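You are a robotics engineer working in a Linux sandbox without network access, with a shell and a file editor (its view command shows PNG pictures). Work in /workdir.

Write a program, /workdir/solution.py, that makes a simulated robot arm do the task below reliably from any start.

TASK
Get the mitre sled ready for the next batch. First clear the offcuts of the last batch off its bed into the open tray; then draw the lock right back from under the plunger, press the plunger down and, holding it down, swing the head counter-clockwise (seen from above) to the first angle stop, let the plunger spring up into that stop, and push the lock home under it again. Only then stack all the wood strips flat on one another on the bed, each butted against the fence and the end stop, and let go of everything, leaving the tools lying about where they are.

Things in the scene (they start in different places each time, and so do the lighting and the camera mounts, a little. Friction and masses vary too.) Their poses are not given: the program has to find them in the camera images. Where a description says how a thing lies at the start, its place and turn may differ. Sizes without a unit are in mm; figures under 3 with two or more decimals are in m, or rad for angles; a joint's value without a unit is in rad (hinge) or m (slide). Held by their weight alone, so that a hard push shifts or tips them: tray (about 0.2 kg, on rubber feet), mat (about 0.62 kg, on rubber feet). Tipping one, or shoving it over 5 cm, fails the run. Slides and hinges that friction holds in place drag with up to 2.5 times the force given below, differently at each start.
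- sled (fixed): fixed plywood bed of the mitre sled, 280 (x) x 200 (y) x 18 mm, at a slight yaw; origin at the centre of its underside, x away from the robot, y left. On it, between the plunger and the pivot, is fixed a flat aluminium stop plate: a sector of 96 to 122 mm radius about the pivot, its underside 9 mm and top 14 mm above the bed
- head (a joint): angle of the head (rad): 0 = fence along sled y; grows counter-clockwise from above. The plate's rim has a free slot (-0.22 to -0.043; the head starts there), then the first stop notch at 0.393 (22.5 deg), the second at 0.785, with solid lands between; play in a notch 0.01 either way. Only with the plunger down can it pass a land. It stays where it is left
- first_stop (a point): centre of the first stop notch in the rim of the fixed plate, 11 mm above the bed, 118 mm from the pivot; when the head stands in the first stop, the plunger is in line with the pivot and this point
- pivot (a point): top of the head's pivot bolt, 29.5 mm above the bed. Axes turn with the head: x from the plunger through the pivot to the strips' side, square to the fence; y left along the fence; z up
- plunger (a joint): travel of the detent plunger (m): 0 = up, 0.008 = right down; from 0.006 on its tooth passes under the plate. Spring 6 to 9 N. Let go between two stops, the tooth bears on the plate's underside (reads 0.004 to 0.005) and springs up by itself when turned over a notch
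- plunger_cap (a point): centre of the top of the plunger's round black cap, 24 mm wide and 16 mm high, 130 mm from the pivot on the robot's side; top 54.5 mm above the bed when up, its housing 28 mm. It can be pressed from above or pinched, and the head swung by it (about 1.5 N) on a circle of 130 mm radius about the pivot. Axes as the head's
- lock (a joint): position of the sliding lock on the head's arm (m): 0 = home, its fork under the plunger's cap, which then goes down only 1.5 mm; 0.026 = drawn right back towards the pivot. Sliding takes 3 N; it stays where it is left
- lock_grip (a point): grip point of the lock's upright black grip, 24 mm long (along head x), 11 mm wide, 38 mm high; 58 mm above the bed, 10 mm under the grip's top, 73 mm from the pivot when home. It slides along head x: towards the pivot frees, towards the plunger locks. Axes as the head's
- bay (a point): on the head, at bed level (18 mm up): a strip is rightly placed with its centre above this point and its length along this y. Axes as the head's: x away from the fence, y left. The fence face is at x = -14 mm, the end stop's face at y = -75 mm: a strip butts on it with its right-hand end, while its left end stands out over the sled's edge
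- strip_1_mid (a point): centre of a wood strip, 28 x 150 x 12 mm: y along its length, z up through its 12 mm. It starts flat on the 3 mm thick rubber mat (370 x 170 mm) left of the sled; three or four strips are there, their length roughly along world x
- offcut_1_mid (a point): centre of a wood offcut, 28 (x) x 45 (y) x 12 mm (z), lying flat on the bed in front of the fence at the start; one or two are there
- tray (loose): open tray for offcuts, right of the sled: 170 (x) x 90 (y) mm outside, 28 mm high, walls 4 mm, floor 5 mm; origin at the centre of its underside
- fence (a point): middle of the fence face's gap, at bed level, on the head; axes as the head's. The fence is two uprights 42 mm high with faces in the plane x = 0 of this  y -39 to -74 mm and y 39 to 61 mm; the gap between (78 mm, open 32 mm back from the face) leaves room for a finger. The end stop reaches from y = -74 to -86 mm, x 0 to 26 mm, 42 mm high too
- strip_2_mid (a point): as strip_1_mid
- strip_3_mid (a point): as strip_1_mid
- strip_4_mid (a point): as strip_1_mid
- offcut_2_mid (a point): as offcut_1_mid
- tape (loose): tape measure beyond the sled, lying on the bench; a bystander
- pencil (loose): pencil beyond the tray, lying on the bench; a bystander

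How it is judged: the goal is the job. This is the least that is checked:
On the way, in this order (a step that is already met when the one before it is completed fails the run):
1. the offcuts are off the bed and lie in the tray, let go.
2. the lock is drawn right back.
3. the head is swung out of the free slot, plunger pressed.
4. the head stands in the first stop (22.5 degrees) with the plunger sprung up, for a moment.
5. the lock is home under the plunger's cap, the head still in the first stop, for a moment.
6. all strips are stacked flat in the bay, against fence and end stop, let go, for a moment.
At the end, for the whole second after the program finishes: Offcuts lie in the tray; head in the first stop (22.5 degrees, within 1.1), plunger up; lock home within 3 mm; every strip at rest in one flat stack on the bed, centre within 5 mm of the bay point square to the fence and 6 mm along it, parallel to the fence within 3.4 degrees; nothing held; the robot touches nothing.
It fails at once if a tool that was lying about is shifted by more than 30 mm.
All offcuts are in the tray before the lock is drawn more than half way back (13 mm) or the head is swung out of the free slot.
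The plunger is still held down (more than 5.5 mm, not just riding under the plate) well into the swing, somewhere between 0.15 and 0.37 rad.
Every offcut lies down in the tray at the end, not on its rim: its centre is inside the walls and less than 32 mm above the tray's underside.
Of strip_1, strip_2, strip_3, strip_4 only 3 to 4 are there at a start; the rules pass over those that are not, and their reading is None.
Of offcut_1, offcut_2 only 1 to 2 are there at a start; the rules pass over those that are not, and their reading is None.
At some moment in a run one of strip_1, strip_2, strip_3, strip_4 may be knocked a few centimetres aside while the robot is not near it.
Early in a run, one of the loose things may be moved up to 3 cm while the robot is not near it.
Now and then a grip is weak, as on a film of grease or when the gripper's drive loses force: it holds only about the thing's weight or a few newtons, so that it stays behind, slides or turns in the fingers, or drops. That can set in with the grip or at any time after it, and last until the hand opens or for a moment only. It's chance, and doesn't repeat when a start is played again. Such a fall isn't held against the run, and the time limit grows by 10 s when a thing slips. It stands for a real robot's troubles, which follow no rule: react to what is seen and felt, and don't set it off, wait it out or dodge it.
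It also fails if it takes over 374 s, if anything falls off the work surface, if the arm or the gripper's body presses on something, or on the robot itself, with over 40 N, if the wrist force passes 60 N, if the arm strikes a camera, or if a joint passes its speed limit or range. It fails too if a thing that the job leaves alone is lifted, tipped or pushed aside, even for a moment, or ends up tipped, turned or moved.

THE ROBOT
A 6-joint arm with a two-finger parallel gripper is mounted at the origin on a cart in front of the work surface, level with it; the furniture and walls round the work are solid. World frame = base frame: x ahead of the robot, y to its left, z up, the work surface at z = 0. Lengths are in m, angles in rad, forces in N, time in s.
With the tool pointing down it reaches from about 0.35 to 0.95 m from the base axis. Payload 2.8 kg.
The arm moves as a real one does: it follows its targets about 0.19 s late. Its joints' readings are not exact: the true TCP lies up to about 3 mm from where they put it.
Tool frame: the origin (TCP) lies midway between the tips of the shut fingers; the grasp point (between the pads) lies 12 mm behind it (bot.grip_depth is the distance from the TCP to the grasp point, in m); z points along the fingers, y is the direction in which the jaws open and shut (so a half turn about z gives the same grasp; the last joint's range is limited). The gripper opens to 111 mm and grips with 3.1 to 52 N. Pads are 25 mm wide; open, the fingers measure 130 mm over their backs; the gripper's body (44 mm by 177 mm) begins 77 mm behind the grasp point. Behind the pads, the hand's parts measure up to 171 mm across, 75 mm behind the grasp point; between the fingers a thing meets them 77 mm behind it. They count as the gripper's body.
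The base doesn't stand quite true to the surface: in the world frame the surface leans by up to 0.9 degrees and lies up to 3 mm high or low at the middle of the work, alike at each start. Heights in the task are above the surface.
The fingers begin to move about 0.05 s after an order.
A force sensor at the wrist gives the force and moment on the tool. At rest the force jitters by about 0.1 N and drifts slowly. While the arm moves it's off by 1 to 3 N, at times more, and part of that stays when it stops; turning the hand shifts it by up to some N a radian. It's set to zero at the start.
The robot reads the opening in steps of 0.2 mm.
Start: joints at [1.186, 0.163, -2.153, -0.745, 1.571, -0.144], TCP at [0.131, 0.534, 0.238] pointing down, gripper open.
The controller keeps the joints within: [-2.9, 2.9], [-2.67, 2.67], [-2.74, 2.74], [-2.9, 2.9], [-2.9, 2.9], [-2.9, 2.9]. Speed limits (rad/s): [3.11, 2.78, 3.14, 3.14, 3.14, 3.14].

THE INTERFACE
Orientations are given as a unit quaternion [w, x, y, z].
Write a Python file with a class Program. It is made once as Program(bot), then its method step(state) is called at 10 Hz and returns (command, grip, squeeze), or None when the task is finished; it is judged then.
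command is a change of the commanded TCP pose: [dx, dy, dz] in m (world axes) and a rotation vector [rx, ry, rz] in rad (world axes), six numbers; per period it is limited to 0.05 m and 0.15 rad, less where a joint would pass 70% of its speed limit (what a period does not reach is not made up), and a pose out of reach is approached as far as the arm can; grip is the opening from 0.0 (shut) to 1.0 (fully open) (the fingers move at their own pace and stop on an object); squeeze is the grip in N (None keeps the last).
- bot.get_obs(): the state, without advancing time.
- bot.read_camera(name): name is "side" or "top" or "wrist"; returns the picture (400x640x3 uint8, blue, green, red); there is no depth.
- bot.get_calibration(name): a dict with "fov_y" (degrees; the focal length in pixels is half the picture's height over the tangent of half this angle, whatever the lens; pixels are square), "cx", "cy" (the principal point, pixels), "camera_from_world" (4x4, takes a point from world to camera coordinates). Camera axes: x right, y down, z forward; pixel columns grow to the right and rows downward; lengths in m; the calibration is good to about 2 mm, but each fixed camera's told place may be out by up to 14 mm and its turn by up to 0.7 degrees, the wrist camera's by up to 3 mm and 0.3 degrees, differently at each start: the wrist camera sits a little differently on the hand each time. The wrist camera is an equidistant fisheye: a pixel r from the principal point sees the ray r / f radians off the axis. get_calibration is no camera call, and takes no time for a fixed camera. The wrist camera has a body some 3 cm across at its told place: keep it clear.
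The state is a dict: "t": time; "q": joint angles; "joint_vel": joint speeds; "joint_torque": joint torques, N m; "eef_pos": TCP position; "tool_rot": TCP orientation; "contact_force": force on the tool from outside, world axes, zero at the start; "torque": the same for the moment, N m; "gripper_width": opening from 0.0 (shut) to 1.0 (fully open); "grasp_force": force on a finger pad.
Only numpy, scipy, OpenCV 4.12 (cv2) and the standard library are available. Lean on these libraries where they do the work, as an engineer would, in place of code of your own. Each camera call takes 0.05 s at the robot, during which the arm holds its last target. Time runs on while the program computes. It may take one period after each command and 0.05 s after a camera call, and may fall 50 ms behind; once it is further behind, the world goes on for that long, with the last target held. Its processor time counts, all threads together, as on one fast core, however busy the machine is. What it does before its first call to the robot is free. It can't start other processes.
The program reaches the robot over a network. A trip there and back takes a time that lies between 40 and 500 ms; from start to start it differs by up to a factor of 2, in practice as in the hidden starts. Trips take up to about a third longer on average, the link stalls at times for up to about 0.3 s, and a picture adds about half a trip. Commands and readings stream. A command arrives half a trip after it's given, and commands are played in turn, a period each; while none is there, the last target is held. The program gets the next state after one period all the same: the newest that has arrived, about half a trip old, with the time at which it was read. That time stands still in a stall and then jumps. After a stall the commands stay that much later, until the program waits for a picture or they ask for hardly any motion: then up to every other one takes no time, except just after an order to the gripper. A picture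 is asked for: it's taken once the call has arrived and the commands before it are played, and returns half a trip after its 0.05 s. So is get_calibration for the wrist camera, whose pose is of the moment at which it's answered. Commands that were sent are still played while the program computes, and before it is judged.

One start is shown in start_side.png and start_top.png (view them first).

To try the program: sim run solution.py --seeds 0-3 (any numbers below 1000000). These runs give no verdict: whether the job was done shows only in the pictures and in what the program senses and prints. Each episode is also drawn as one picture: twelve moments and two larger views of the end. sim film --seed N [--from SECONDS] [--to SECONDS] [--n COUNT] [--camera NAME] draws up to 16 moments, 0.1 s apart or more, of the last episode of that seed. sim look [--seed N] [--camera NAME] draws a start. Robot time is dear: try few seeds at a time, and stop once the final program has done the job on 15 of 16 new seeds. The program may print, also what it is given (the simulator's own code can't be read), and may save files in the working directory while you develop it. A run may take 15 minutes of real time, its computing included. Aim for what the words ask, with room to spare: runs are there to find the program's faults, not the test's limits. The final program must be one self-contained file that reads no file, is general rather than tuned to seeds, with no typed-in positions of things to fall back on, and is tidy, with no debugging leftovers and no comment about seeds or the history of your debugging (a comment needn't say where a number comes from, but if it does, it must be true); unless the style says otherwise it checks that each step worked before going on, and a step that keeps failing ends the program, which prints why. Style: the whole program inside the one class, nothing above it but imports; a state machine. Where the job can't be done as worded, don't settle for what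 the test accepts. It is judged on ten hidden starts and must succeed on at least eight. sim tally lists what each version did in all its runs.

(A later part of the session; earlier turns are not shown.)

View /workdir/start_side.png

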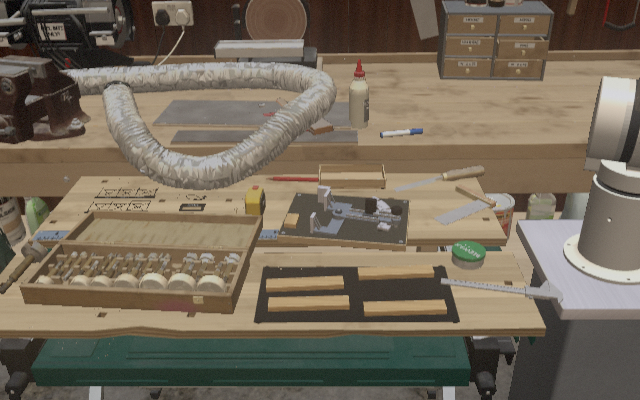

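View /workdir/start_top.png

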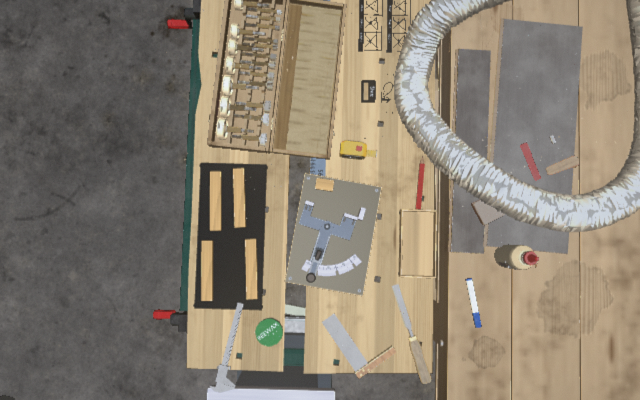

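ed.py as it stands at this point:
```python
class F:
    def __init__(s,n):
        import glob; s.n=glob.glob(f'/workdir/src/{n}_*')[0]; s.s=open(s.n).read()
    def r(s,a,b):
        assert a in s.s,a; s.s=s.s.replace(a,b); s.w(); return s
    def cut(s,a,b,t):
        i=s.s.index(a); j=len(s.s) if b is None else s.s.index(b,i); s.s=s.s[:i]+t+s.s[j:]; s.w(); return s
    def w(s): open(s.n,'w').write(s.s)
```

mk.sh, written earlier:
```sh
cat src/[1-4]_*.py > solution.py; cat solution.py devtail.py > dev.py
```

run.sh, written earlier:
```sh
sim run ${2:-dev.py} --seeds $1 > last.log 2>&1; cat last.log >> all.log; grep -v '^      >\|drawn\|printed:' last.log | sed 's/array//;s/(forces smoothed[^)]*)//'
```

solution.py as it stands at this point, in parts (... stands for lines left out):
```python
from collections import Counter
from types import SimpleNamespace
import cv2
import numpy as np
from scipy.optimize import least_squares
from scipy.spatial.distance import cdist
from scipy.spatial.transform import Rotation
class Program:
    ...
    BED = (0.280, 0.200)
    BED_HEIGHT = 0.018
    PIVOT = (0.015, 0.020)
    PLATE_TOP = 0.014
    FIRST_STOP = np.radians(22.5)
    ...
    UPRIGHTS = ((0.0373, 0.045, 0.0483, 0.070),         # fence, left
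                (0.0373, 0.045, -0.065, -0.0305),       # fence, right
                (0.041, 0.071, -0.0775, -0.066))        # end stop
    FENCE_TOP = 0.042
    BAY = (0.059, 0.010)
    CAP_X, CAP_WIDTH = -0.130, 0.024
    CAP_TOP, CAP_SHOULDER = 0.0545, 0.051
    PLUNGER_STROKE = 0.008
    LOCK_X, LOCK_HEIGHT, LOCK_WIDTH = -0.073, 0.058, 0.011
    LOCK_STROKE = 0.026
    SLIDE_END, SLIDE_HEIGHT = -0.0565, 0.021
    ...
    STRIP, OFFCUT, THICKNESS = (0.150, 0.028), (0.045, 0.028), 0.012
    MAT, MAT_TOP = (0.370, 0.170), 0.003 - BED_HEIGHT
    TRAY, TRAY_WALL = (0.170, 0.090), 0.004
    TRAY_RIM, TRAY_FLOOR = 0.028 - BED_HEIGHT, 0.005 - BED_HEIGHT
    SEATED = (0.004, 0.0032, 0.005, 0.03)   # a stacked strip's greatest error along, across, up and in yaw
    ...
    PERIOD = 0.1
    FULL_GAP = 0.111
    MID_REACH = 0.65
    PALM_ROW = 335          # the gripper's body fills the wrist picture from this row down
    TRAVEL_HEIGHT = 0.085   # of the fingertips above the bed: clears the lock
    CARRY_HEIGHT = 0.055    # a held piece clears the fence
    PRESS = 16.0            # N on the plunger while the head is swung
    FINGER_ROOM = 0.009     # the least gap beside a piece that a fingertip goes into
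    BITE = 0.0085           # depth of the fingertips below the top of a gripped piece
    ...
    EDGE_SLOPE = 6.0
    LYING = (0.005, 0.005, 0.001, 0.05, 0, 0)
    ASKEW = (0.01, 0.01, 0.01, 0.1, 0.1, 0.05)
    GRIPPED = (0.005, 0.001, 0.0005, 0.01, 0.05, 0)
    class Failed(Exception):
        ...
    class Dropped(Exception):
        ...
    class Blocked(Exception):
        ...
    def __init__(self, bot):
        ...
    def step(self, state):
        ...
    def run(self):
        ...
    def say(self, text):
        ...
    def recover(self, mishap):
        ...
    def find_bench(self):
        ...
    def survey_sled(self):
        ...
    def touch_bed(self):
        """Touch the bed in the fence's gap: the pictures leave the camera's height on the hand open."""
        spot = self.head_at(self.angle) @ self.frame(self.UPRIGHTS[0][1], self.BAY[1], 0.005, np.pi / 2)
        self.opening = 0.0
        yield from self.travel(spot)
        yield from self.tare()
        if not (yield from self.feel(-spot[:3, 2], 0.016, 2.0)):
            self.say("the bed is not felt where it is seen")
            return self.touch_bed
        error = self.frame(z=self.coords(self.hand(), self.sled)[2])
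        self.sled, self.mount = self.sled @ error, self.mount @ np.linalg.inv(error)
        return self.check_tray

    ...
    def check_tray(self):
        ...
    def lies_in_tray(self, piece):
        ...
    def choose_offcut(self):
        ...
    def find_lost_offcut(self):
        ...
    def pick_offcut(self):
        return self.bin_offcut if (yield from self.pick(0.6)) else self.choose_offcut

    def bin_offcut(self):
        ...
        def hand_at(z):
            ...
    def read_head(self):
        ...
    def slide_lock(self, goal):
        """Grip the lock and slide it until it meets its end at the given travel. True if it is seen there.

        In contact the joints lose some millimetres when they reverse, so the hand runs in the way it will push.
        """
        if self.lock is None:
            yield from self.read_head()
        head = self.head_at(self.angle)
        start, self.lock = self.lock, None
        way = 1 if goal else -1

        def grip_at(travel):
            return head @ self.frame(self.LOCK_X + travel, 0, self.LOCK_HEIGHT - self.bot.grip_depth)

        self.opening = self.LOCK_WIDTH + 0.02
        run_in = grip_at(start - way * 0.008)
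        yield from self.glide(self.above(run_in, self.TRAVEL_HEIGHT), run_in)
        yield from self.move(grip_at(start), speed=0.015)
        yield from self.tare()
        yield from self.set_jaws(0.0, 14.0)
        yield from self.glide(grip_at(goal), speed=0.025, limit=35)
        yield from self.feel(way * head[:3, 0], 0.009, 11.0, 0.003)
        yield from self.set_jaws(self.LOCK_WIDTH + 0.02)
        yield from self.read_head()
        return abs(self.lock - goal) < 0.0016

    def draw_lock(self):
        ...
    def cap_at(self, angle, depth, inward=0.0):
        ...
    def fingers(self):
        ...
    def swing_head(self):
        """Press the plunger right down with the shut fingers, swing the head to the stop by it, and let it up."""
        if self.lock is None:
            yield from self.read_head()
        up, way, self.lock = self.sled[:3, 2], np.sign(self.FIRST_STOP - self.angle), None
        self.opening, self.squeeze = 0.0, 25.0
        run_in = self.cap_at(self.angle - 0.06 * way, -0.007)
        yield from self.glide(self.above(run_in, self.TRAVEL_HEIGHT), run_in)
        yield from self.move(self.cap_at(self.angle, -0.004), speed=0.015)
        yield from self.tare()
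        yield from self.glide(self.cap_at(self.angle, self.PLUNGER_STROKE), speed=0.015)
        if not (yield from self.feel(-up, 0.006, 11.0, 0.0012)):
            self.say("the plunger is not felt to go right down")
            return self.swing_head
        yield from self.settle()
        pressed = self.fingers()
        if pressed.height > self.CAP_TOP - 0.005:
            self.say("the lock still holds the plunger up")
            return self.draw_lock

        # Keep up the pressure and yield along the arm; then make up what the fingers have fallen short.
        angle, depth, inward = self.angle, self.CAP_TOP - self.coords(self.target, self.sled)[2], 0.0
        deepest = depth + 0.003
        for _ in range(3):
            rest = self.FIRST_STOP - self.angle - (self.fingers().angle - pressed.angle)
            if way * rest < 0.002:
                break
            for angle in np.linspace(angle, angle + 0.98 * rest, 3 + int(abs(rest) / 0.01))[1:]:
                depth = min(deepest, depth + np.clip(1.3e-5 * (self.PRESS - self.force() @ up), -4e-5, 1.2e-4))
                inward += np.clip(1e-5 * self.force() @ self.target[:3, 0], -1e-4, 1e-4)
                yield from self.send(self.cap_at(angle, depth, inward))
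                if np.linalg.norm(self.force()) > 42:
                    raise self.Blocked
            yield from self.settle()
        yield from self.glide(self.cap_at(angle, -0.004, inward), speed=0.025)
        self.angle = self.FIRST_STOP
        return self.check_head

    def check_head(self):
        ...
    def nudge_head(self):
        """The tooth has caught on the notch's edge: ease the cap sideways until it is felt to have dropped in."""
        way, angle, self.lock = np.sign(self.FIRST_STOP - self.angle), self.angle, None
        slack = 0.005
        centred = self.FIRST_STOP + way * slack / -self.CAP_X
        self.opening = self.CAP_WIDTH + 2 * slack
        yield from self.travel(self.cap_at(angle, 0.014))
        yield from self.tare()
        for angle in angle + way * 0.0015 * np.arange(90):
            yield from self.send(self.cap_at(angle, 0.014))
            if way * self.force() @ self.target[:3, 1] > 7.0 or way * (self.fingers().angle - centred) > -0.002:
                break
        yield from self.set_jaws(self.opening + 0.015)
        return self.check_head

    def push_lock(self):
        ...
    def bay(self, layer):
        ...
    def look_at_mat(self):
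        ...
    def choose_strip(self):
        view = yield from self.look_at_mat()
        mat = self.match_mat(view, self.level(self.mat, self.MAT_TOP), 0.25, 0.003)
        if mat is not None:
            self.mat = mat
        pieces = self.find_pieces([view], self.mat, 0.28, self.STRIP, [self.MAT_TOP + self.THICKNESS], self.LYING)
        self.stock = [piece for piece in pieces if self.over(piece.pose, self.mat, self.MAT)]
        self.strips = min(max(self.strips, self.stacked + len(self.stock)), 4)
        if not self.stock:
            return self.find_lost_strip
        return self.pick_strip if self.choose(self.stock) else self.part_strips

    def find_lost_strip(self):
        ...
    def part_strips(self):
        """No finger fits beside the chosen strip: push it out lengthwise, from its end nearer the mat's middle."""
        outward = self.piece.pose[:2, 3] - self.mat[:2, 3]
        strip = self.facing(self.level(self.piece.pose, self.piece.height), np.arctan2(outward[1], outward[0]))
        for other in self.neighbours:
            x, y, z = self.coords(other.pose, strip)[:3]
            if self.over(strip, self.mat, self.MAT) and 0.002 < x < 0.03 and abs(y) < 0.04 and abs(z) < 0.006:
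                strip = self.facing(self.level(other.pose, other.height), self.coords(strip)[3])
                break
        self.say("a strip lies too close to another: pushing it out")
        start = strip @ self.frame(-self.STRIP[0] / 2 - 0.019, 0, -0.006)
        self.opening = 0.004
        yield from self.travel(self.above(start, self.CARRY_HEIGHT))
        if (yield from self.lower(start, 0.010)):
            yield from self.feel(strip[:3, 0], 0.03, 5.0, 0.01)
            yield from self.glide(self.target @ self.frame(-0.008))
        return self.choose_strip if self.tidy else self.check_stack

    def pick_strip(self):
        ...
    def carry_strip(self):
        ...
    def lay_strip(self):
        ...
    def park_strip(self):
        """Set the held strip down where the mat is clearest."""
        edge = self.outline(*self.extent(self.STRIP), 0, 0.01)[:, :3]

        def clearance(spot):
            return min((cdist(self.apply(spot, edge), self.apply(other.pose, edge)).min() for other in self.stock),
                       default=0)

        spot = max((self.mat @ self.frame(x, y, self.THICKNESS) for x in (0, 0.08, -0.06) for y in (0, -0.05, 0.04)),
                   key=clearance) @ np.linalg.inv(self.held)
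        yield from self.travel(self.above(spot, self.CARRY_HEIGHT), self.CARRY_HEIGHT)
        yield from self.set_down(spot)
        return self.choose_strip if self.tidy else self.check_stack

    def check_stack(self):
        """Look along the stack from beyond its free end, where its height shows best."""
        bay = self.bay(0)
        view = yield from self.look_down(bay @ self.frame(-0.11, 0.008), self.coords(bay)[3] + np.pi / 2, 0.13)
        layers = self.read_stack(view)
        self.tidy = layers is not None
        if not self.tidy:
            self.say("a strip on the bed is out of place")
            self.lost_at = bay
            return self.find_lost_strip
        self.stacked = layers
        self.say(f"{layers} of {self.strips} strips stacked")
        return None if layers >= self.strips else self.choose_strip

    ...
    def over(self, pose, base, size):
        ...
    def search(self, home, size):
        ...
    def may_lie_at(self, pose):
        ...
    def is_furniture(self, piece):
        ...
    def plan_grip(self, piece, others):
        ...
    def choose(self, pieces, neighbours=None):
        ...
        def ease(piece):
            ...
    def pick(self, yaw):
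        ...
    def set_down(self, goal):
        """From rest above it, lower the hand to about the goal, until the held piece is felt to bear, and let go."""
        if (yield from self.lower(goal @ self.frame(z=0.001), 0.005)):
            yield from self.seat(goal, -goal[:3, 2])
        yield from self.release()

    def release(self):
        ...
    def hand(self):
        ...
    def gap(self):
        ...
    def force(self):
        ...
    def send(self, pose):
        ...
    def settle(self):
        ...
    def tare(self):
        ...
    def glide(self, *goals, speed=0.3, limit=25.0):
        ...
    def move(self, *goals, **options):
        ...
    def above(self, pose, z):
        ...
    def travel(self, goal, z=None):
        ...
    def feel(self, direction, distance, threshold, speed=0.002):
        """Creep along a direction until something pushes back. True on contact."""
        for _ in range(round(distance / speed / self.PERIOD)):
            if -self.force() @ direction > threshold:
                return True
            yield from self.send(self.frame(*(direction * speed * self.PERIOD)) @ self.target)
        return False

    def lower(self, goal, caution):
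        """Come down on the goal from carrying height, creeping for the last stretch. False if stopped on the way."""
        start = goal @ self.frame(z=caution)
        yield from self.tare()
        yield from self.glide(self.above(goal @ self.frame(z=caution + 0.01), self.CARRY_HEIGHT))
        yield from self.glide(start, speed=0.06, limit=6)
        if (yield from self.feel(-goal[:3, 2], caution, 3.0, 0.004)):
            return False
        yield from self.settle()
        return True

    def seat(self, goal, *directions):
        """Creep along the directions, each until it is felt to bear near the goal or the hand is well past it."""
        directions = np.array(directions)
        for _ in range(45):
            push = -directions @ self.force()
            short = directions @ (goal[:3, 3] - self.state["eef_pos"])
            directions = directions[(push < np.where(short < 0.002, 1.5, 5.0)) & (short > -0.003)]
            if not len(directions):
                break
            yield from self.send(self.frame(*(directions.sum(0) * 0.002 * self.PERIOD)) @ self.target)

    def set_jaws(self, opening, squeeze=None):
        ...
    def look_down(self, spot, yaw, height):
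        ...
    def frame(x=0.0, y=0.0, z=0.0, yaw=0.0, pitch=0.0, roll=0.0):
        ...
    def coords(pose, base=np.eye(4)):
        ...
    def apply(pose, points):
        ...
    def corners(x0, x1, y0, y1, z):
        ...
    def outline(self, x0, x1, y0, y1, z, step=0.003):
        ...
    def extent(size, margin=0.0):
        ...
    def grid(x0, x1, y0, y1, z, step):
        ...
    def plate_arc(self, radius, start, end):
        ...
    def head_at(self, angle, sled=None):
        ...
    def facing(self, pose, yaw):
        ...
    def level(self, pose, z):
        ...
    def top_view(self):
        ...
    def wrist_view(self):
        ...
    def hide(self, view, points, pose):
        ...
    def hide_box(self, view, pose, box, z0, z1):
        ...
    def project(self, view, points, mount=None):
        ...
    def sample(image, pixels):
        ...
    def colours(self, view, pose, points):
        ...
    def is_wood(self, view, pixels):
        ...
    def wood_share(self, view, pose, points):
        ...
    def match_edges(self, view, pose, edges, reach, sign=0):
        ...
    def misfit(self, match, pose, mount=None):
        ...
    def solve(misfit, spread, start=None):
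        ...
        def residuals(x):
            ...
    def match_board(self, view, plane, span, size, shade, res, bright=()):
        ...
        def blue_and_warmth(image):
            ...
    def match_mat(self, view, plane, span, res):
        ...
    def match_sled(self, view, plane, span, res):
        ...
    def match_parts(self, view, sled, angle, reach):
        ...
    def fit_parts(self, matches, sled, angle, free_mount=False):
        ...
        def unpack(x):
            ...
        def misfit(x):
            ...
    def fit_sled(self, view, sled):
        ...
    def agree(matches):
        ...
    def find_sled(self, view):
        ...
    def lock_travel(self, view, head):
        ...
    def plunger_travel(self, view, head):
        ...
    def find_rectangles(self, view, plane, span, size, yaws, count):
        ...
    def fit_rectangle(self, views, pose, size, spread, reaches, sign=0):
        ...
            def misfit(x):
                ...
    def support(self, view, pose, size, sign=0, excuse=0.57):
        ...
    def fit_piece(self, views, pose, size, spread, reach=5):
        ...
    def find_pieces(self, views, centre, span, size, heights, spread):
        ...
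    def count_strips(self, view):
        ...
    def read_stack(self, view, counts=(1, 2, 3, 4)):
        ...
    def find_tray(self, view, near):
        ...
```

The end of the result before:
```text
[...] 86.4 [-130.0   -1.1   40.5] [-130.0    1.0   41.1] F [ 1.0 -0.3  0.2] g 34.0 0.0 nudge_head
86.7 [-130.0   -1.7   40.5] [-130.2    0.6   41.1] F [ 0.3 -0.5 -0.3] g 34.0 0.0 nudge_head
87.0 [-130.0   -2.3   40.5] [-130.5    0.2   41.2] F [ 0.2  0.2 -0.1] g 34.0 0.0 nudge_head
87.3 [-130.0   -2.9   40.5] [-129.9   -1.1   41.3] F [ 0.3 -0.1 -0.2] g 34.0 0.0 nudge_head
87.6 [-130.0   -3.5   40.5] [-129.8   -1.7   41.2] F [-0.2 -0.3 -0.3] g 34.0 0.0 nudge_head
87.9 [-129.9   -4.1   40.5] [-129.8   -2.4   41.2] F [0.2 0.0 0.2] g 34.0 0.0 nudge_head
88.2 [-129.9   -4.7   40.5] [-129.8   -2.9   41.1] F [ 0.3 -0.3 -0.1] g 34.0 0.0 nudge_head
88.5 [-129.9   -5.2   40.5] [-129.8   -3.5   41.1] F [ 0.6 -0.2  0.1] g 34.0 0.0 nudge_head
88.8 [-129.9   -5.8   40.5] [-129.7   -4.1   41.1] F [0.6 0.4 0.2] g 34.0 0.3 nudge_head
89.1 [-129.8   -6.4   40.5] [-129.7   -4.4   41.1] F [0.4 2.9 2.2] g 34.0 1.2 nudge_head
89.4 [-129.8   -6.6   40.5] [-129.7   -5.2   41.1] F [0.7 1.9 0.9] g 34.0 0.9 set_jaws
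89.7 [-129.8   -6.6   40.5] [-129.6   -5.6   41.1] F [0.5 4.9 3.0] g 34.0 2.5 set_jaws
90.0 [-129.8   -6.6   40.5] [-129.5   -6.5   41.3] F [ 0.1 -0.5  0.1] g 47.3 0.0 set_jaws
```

```bash
cd /workdir; python3 - <<'E'
from ed import F
m=F(3);s=F(2)
m.cut("    def feel","    def lower",'''    def creep(self, shift):
        """One small step, and none further while the link stalls."""
        time = self.state["t"]
        yield from self.send(self.frame(*shift) @ self.target)
        while self.state["t"] == time:
            yield from self.send(self.target)

    def feel(self, direction, distance, threshold, overrun):
        """Creep along a direction until something pushes back. True on contact.

        The pace is such that the target runs on by no more than overrun before a contact is known here.
        """
        steps = int(np.ceil(distance / overrun * (self.trip + 0.3) / self.PERIOD))
        for _ in range(steps):
            if -self.force() @ direction > threshold:
                return True
            yield from self.creep(direction * distance / steps)
        return False

''')
m.r("def lower(self, goal, caution):","def lower(self, goal, caution, overrun=0.0022):").r("caution, 3.0, 0.004)","caution, 2.5, overrun)")
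m.r("            yield from self.send(self.frame(*(directions.sum(0) * 0.002 * self.PERIOD)) @ self.target)","            yield from self.creep(directions.sum(0) * 0.0002)")
s.r("0.016, 2.0))","0.016, 1.3, 0.0008))").r("self.BAY[1], 0.005,","self.BAY[1], 0.0055,").r("0.009, 11.0, 0.003)","0.009, 11.0, 0.0018)").r("0.006, 11.0, 0.0012)","0.006, 11.0, 0.0008)").r("0.03, 5.0, 0.01)","0.03, 5.0, 0.006)")
s.r("self.frame(z=0.001), 0.005))","self.frame(z=0.001), 0.004, 0.0015))")
s.r("        start = strip @ self.frame(-self.STRIP[0] / 2 - 0.019, 0, -0.006)\n","        start = self.facing(strip @ self.frame(-self.STRIP[0] / 2 - 0.019, 0, -0.006), -0.6)\n").r("self.glide(self.target @ self.frame(-0.008))","self.glide(self.frame(*(-0.008 * strip[:3, 0])) @ self.target)")
s.r("self.pick(0.6)","self.pick(0.55)")
s.r("            return self.find_lost_strip\n        return self.pick_strip if","            return self.find_lost_strip\n        self.mat = self.level(self.mat, min(piece.height for piece in self.stock) - self.THICKNESS)\n        return self.pick_strip if")
s.r("self.frame(x, y, self.THICKNESS) for x","self.frame(x, y, self.THICKNESS + 0.002) for x")
s.r("ease the cap sideways until it is felt to have dropped in.","ease the cap sideways, so that it springs in.")
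E
sed -i 's/^VERB=2/VERB=2/' devtail.py; sh mk.sh; sh run.sh 4-7
```

```text
seed 4: ran (215.91 s, 4.83 s of it while the program computed)
  peaks : {'wrist_N': 33.77, 'joint_speed': 0.43}
    ID 67984 trip 0.31
       count 4.16
       sled [ 554.4 -152.1   17.7 -170.     7.7   -5.8] -0.09 mount [ 0.5  0.9  5.1  0.4 -1.9 -1.3]
         27.5 pick (([-0.6, -0.2, -0.9, -9.6,  0. ,  0. ]), 11.1, 1.0)
         52.9 pick (([ 0.7, -0.5,  1. , -5.4,  0. , -0. ]), 13.1, 1.0)
    [ 72.9 s] the tray is not seen
    [ 74.6 s] the tray is not seen
    [ 82.8 s] head at -5.20 degrees, lock at -0.2 mm, plunger at -0.2 mm
    [ 91.6 s] head at -5.00 degrees, lock at 25.8 mm, plunger at 0.3 mm
    [108.0 s] head at 22.14 degrees, lock at 25.8 mm, plunger at 4.0 mm
    [117.3 s] head at 22.60 degrees, lock at 26.0 mm, plunger at -0.7 mm
    [126.1 s] head at 22.59 degrees, lock at -0.5 mm, plunger at -0.2 mm
         132.3 pick (([-1.3,  1. ,  0.1, -1.7,  0. , -0. ]), -1.0, 1.0)
         142.7 carry_strip (([-0.1,  0. , -0. , -0.7, -2.4,  0. ]), 63.5, 0.9)
         156.8 read_stack (([0.5, 0.5, 1.5, 1.2, 0. , 0. ]), 13.5, 1.0)
    [156.8 s] 1 of 4 strips stacked
         162.1 pick (([-0.4,  1. ,  1.9,  2.1,  0. ,  0. ]), 0.8, 1.0)
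         172.1 carry_strip (([-0.8,  0.1, -0.1, -2.9, 12.7,  0. ]), 63.4, 0.9)
         172.1 read_stack (([-0.6, -0.1, -0. ,  2.3,  0. , -0. ]), 12.0, 0.91)
         185.3 read_stack (([ 2.9,  0.4,  0.5, -0. ,  0. , -0. ]), 12.5, 0.73)
         185.3 read_stack (([ 0.6,  0.7,  2.2,  0.2,  0. , -0. ]), 26.2, 1.0)
         185.3 read_stack (([-3.9,  1.3,  4.7, -0.7,  0. ,  0. ]), 52.7, 0.82)
    [185.3 s] 2 of 4 strips stacked
         191.1 pick (([ 0.5,  0.9,  3.4, -0.8,  0. , -0. ]), -0.2, 1.0)
         201.5 carry_strip (([-0. ,  0. , -0. ,  0.1, -5.4, -0. ]), 63.5, 0.9)
         201.5 read_stack (([-0.8, -0.4, -0.1,  2. ,  0. ,  0. ]), 23.9, 0.91)
         214.4 read_stack (([0.6, 0. , 0.8, 0.7, 0. , 0. ]), 12.8, 0.72)
         214.4 read_stack (([2.3, 0.4, 0.6, 0.8, 0. , 0. ]), 24.6, 0.73)
         214.4 read_stack (([-0.2,  0.8,  2.6,  1. ,  0. , -0. ]), 38.6, 1.0)
         214.4 read_stack (([-2.1,  1. ,  1. ,  0.9,  0. , -0. ]), 49.0, 0.99)
    [214.4 s] 4 of 4 strips stacked
    [214.4 s] done: 2 offcut(s) in the tray, head locked, 4 strips stacked
seed 5: ran (273.99 s, 22.57 s of it while the program computed)
  peaks : {'wrist_N': 26.92, 'joint_speed': 0.41}
    ID 1152 trip 0.3
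       count 3.15
       sled [ 547.4 -166.7   17.7   22.9    8.7   -3.2] -0.129 mount [-1.   2.   4.   1.7 -0.3  0.4]
         26.9 pick (([-0.4,  0.4, -0.4, -0.1,  0. , -0. ]), 11.6, 1.0)
         51.1 pick (([ -0.2,   1. ,   0.4, -42.4,   0. ,   0. ]), 12.4, 1.0)
    [ 70.5 s] the tray is not seen
    [ 72.1 s] the tray is not seen
    [ 79.7 s] head at -7.45 degrees, lock at -0.2 mm, plunger at -0.2 mm
    [ 88.1 s] head at -7.34 degrees, lock at 25.8 mm, plunger at -0.2 mm
    [103.7 s] head at 22.81 degrees, lock at 26.5 mm, plunger at 3.5 mm
    [112.5 s] head at 22.51 degrees, lock at 26.3 mm, plunger at -0.2 mm
    [120.7 s] head at 22.40 degrees, lock at -0.5 mm, plunger at 0.0 mm
    [130.9 s] 0 of 3 strips stacked
         142.6 pick (([ 0.3, -3.7, -0.4, -3.7,  0. ,  0. ]), 34.9, 0.73)
    [148.2 s] the fingers shut to 0 mm, not on the piece's width
    [160.7 s] 0 of 3 strips stacked
         172.1 pick (([ 0.5, -6. , -1.7,  3.8,  0. ,  0. ]), 35.4, 0.73)
    [177.7 s] the fingers shut to 0 mm, not on the piece's width
    [190.1 s] 0 of 3 strips stacked
         201.7 pick (([ 0.4, -4.9, -1.1,  0.5,  0. , -0. ]), 36.2, 0.72)
    [207.3 s] the fingers shut to 0 mm, not on the piece's width
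    [219.7 s] 0 of 3 strips stacked
         231.2 pick (([ 0.7, -5.2, -1.9,  3. ,  0. ,  0. ]), 34.6, 0.73)
    [236.8 s] the fingers shut to 0 mm, not on the piece's width
    [249.5 s] 0 of 3 strips stacked
         261.1 pick (([-3. , -5.7, -4.1,  0.8,  0. ,  0. ]), 31.7, 0.72)
    [266.9 s] the fingers shut to 0 mm, not on the piece's width
    [272.2 s] giving up in find_lost_strip: no success in 10 tries
seed 6: ran (131.94 s, 6.9 s of it while the program computed)
  peaks : {'wrist_N': 31.02, 'joint_speed': 0.41}
    ID 62128 trip 0.26
       count 4.61
       sled [ 555.6 -158.9   17.5  -43.4    3.5   -6.6] -0.085 mount [ 0.7  1.3 -0.7 -1.5 -3.1 -1.7]
         31.3 pick (([-0.5, -0.3, -0.7, -2.8,  0. ,  0. ]), 11.0, 1.0)
    [ 57.2 s] head at -4.91 degrees, lock at 1.5 mm, plunger at -1.0 mm
    [ 65.6 s] head at -4.96 degrees, lock at 25.8 mm, plunger at -0.2 mm
    [ 79.8 s] head at 22.97 degrees, lock at 25.5 mm, plunger at 4.0 mm
    [ 88.5 s] head at 22.47 degrees, lock at 25.5 mm, plunger at -0.2 mm
    [ 97.4 s] head at 22.38 degrees, lock at -0.5 mm, plunger at -0.2 mm
    [109.3 s] 0 of 4 strips stacked
    [122.0 s] 0 of 4 strips stacked
    [129.5 s] giving up in find_lost_strip: 0 of 4 strips are stacked, and no other is to be found
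seed 7: ran (192.0 s, 8.67 s of it while the program computed)
  peaks : {'wrist_N': 26.93, 'joint_speed': 0.43}
    ID 96032 trip 0.4
       count 4.95
       sled [ 539.6 -166.7   17.6 -174.5    6.7   -6. ] -0.142 mount [ 1.2  0.3  1.6 -1.4 -2.3 -0.8]
         32.6 pick (([-0.2,  0.1,  0.5, -2.5,  0. , -0. ]), 12.6, 1.0)
         58.4 pick (([-0.5, -0. ,  0.1,  0.3,  0. , -0. ]), 12.3, 1.0)
    [ 65.8 s] the grip feels weak: putting the piece back to grip it afresh
         79.8 pick (([-0.3,  0. , -0. ,  1. ,  0. ,  0. ]), 12.2, 1.0)
    [107.7 s] head at -8.24 degrees, lock at -1.0 mm, plunger at -0.5 mm
    [116.9 s] head at -8.14 degrees, lock at 26.0 mm, plunger at -1.0 mm
    [134.5 s] head at 22.33 degrees, lock at 25.8 mm, plunger at 4.3 mm
    [144.3 s] head at 22.60 degrees, lock at 26.0 mm, plunger at 0.0 mm
    [153.7 s] head at 22.50 degrees, lock at -0.7 mm, plunger at 0.0 mm
    [167.1 s] 0 of 4 strips stacked
    [181.2 s] 0 of 4 strips stacked
    [189.4 s] giving up in find_lost_strip: 0 of 4 strips are stacked, and no other is to be found
4 run
```

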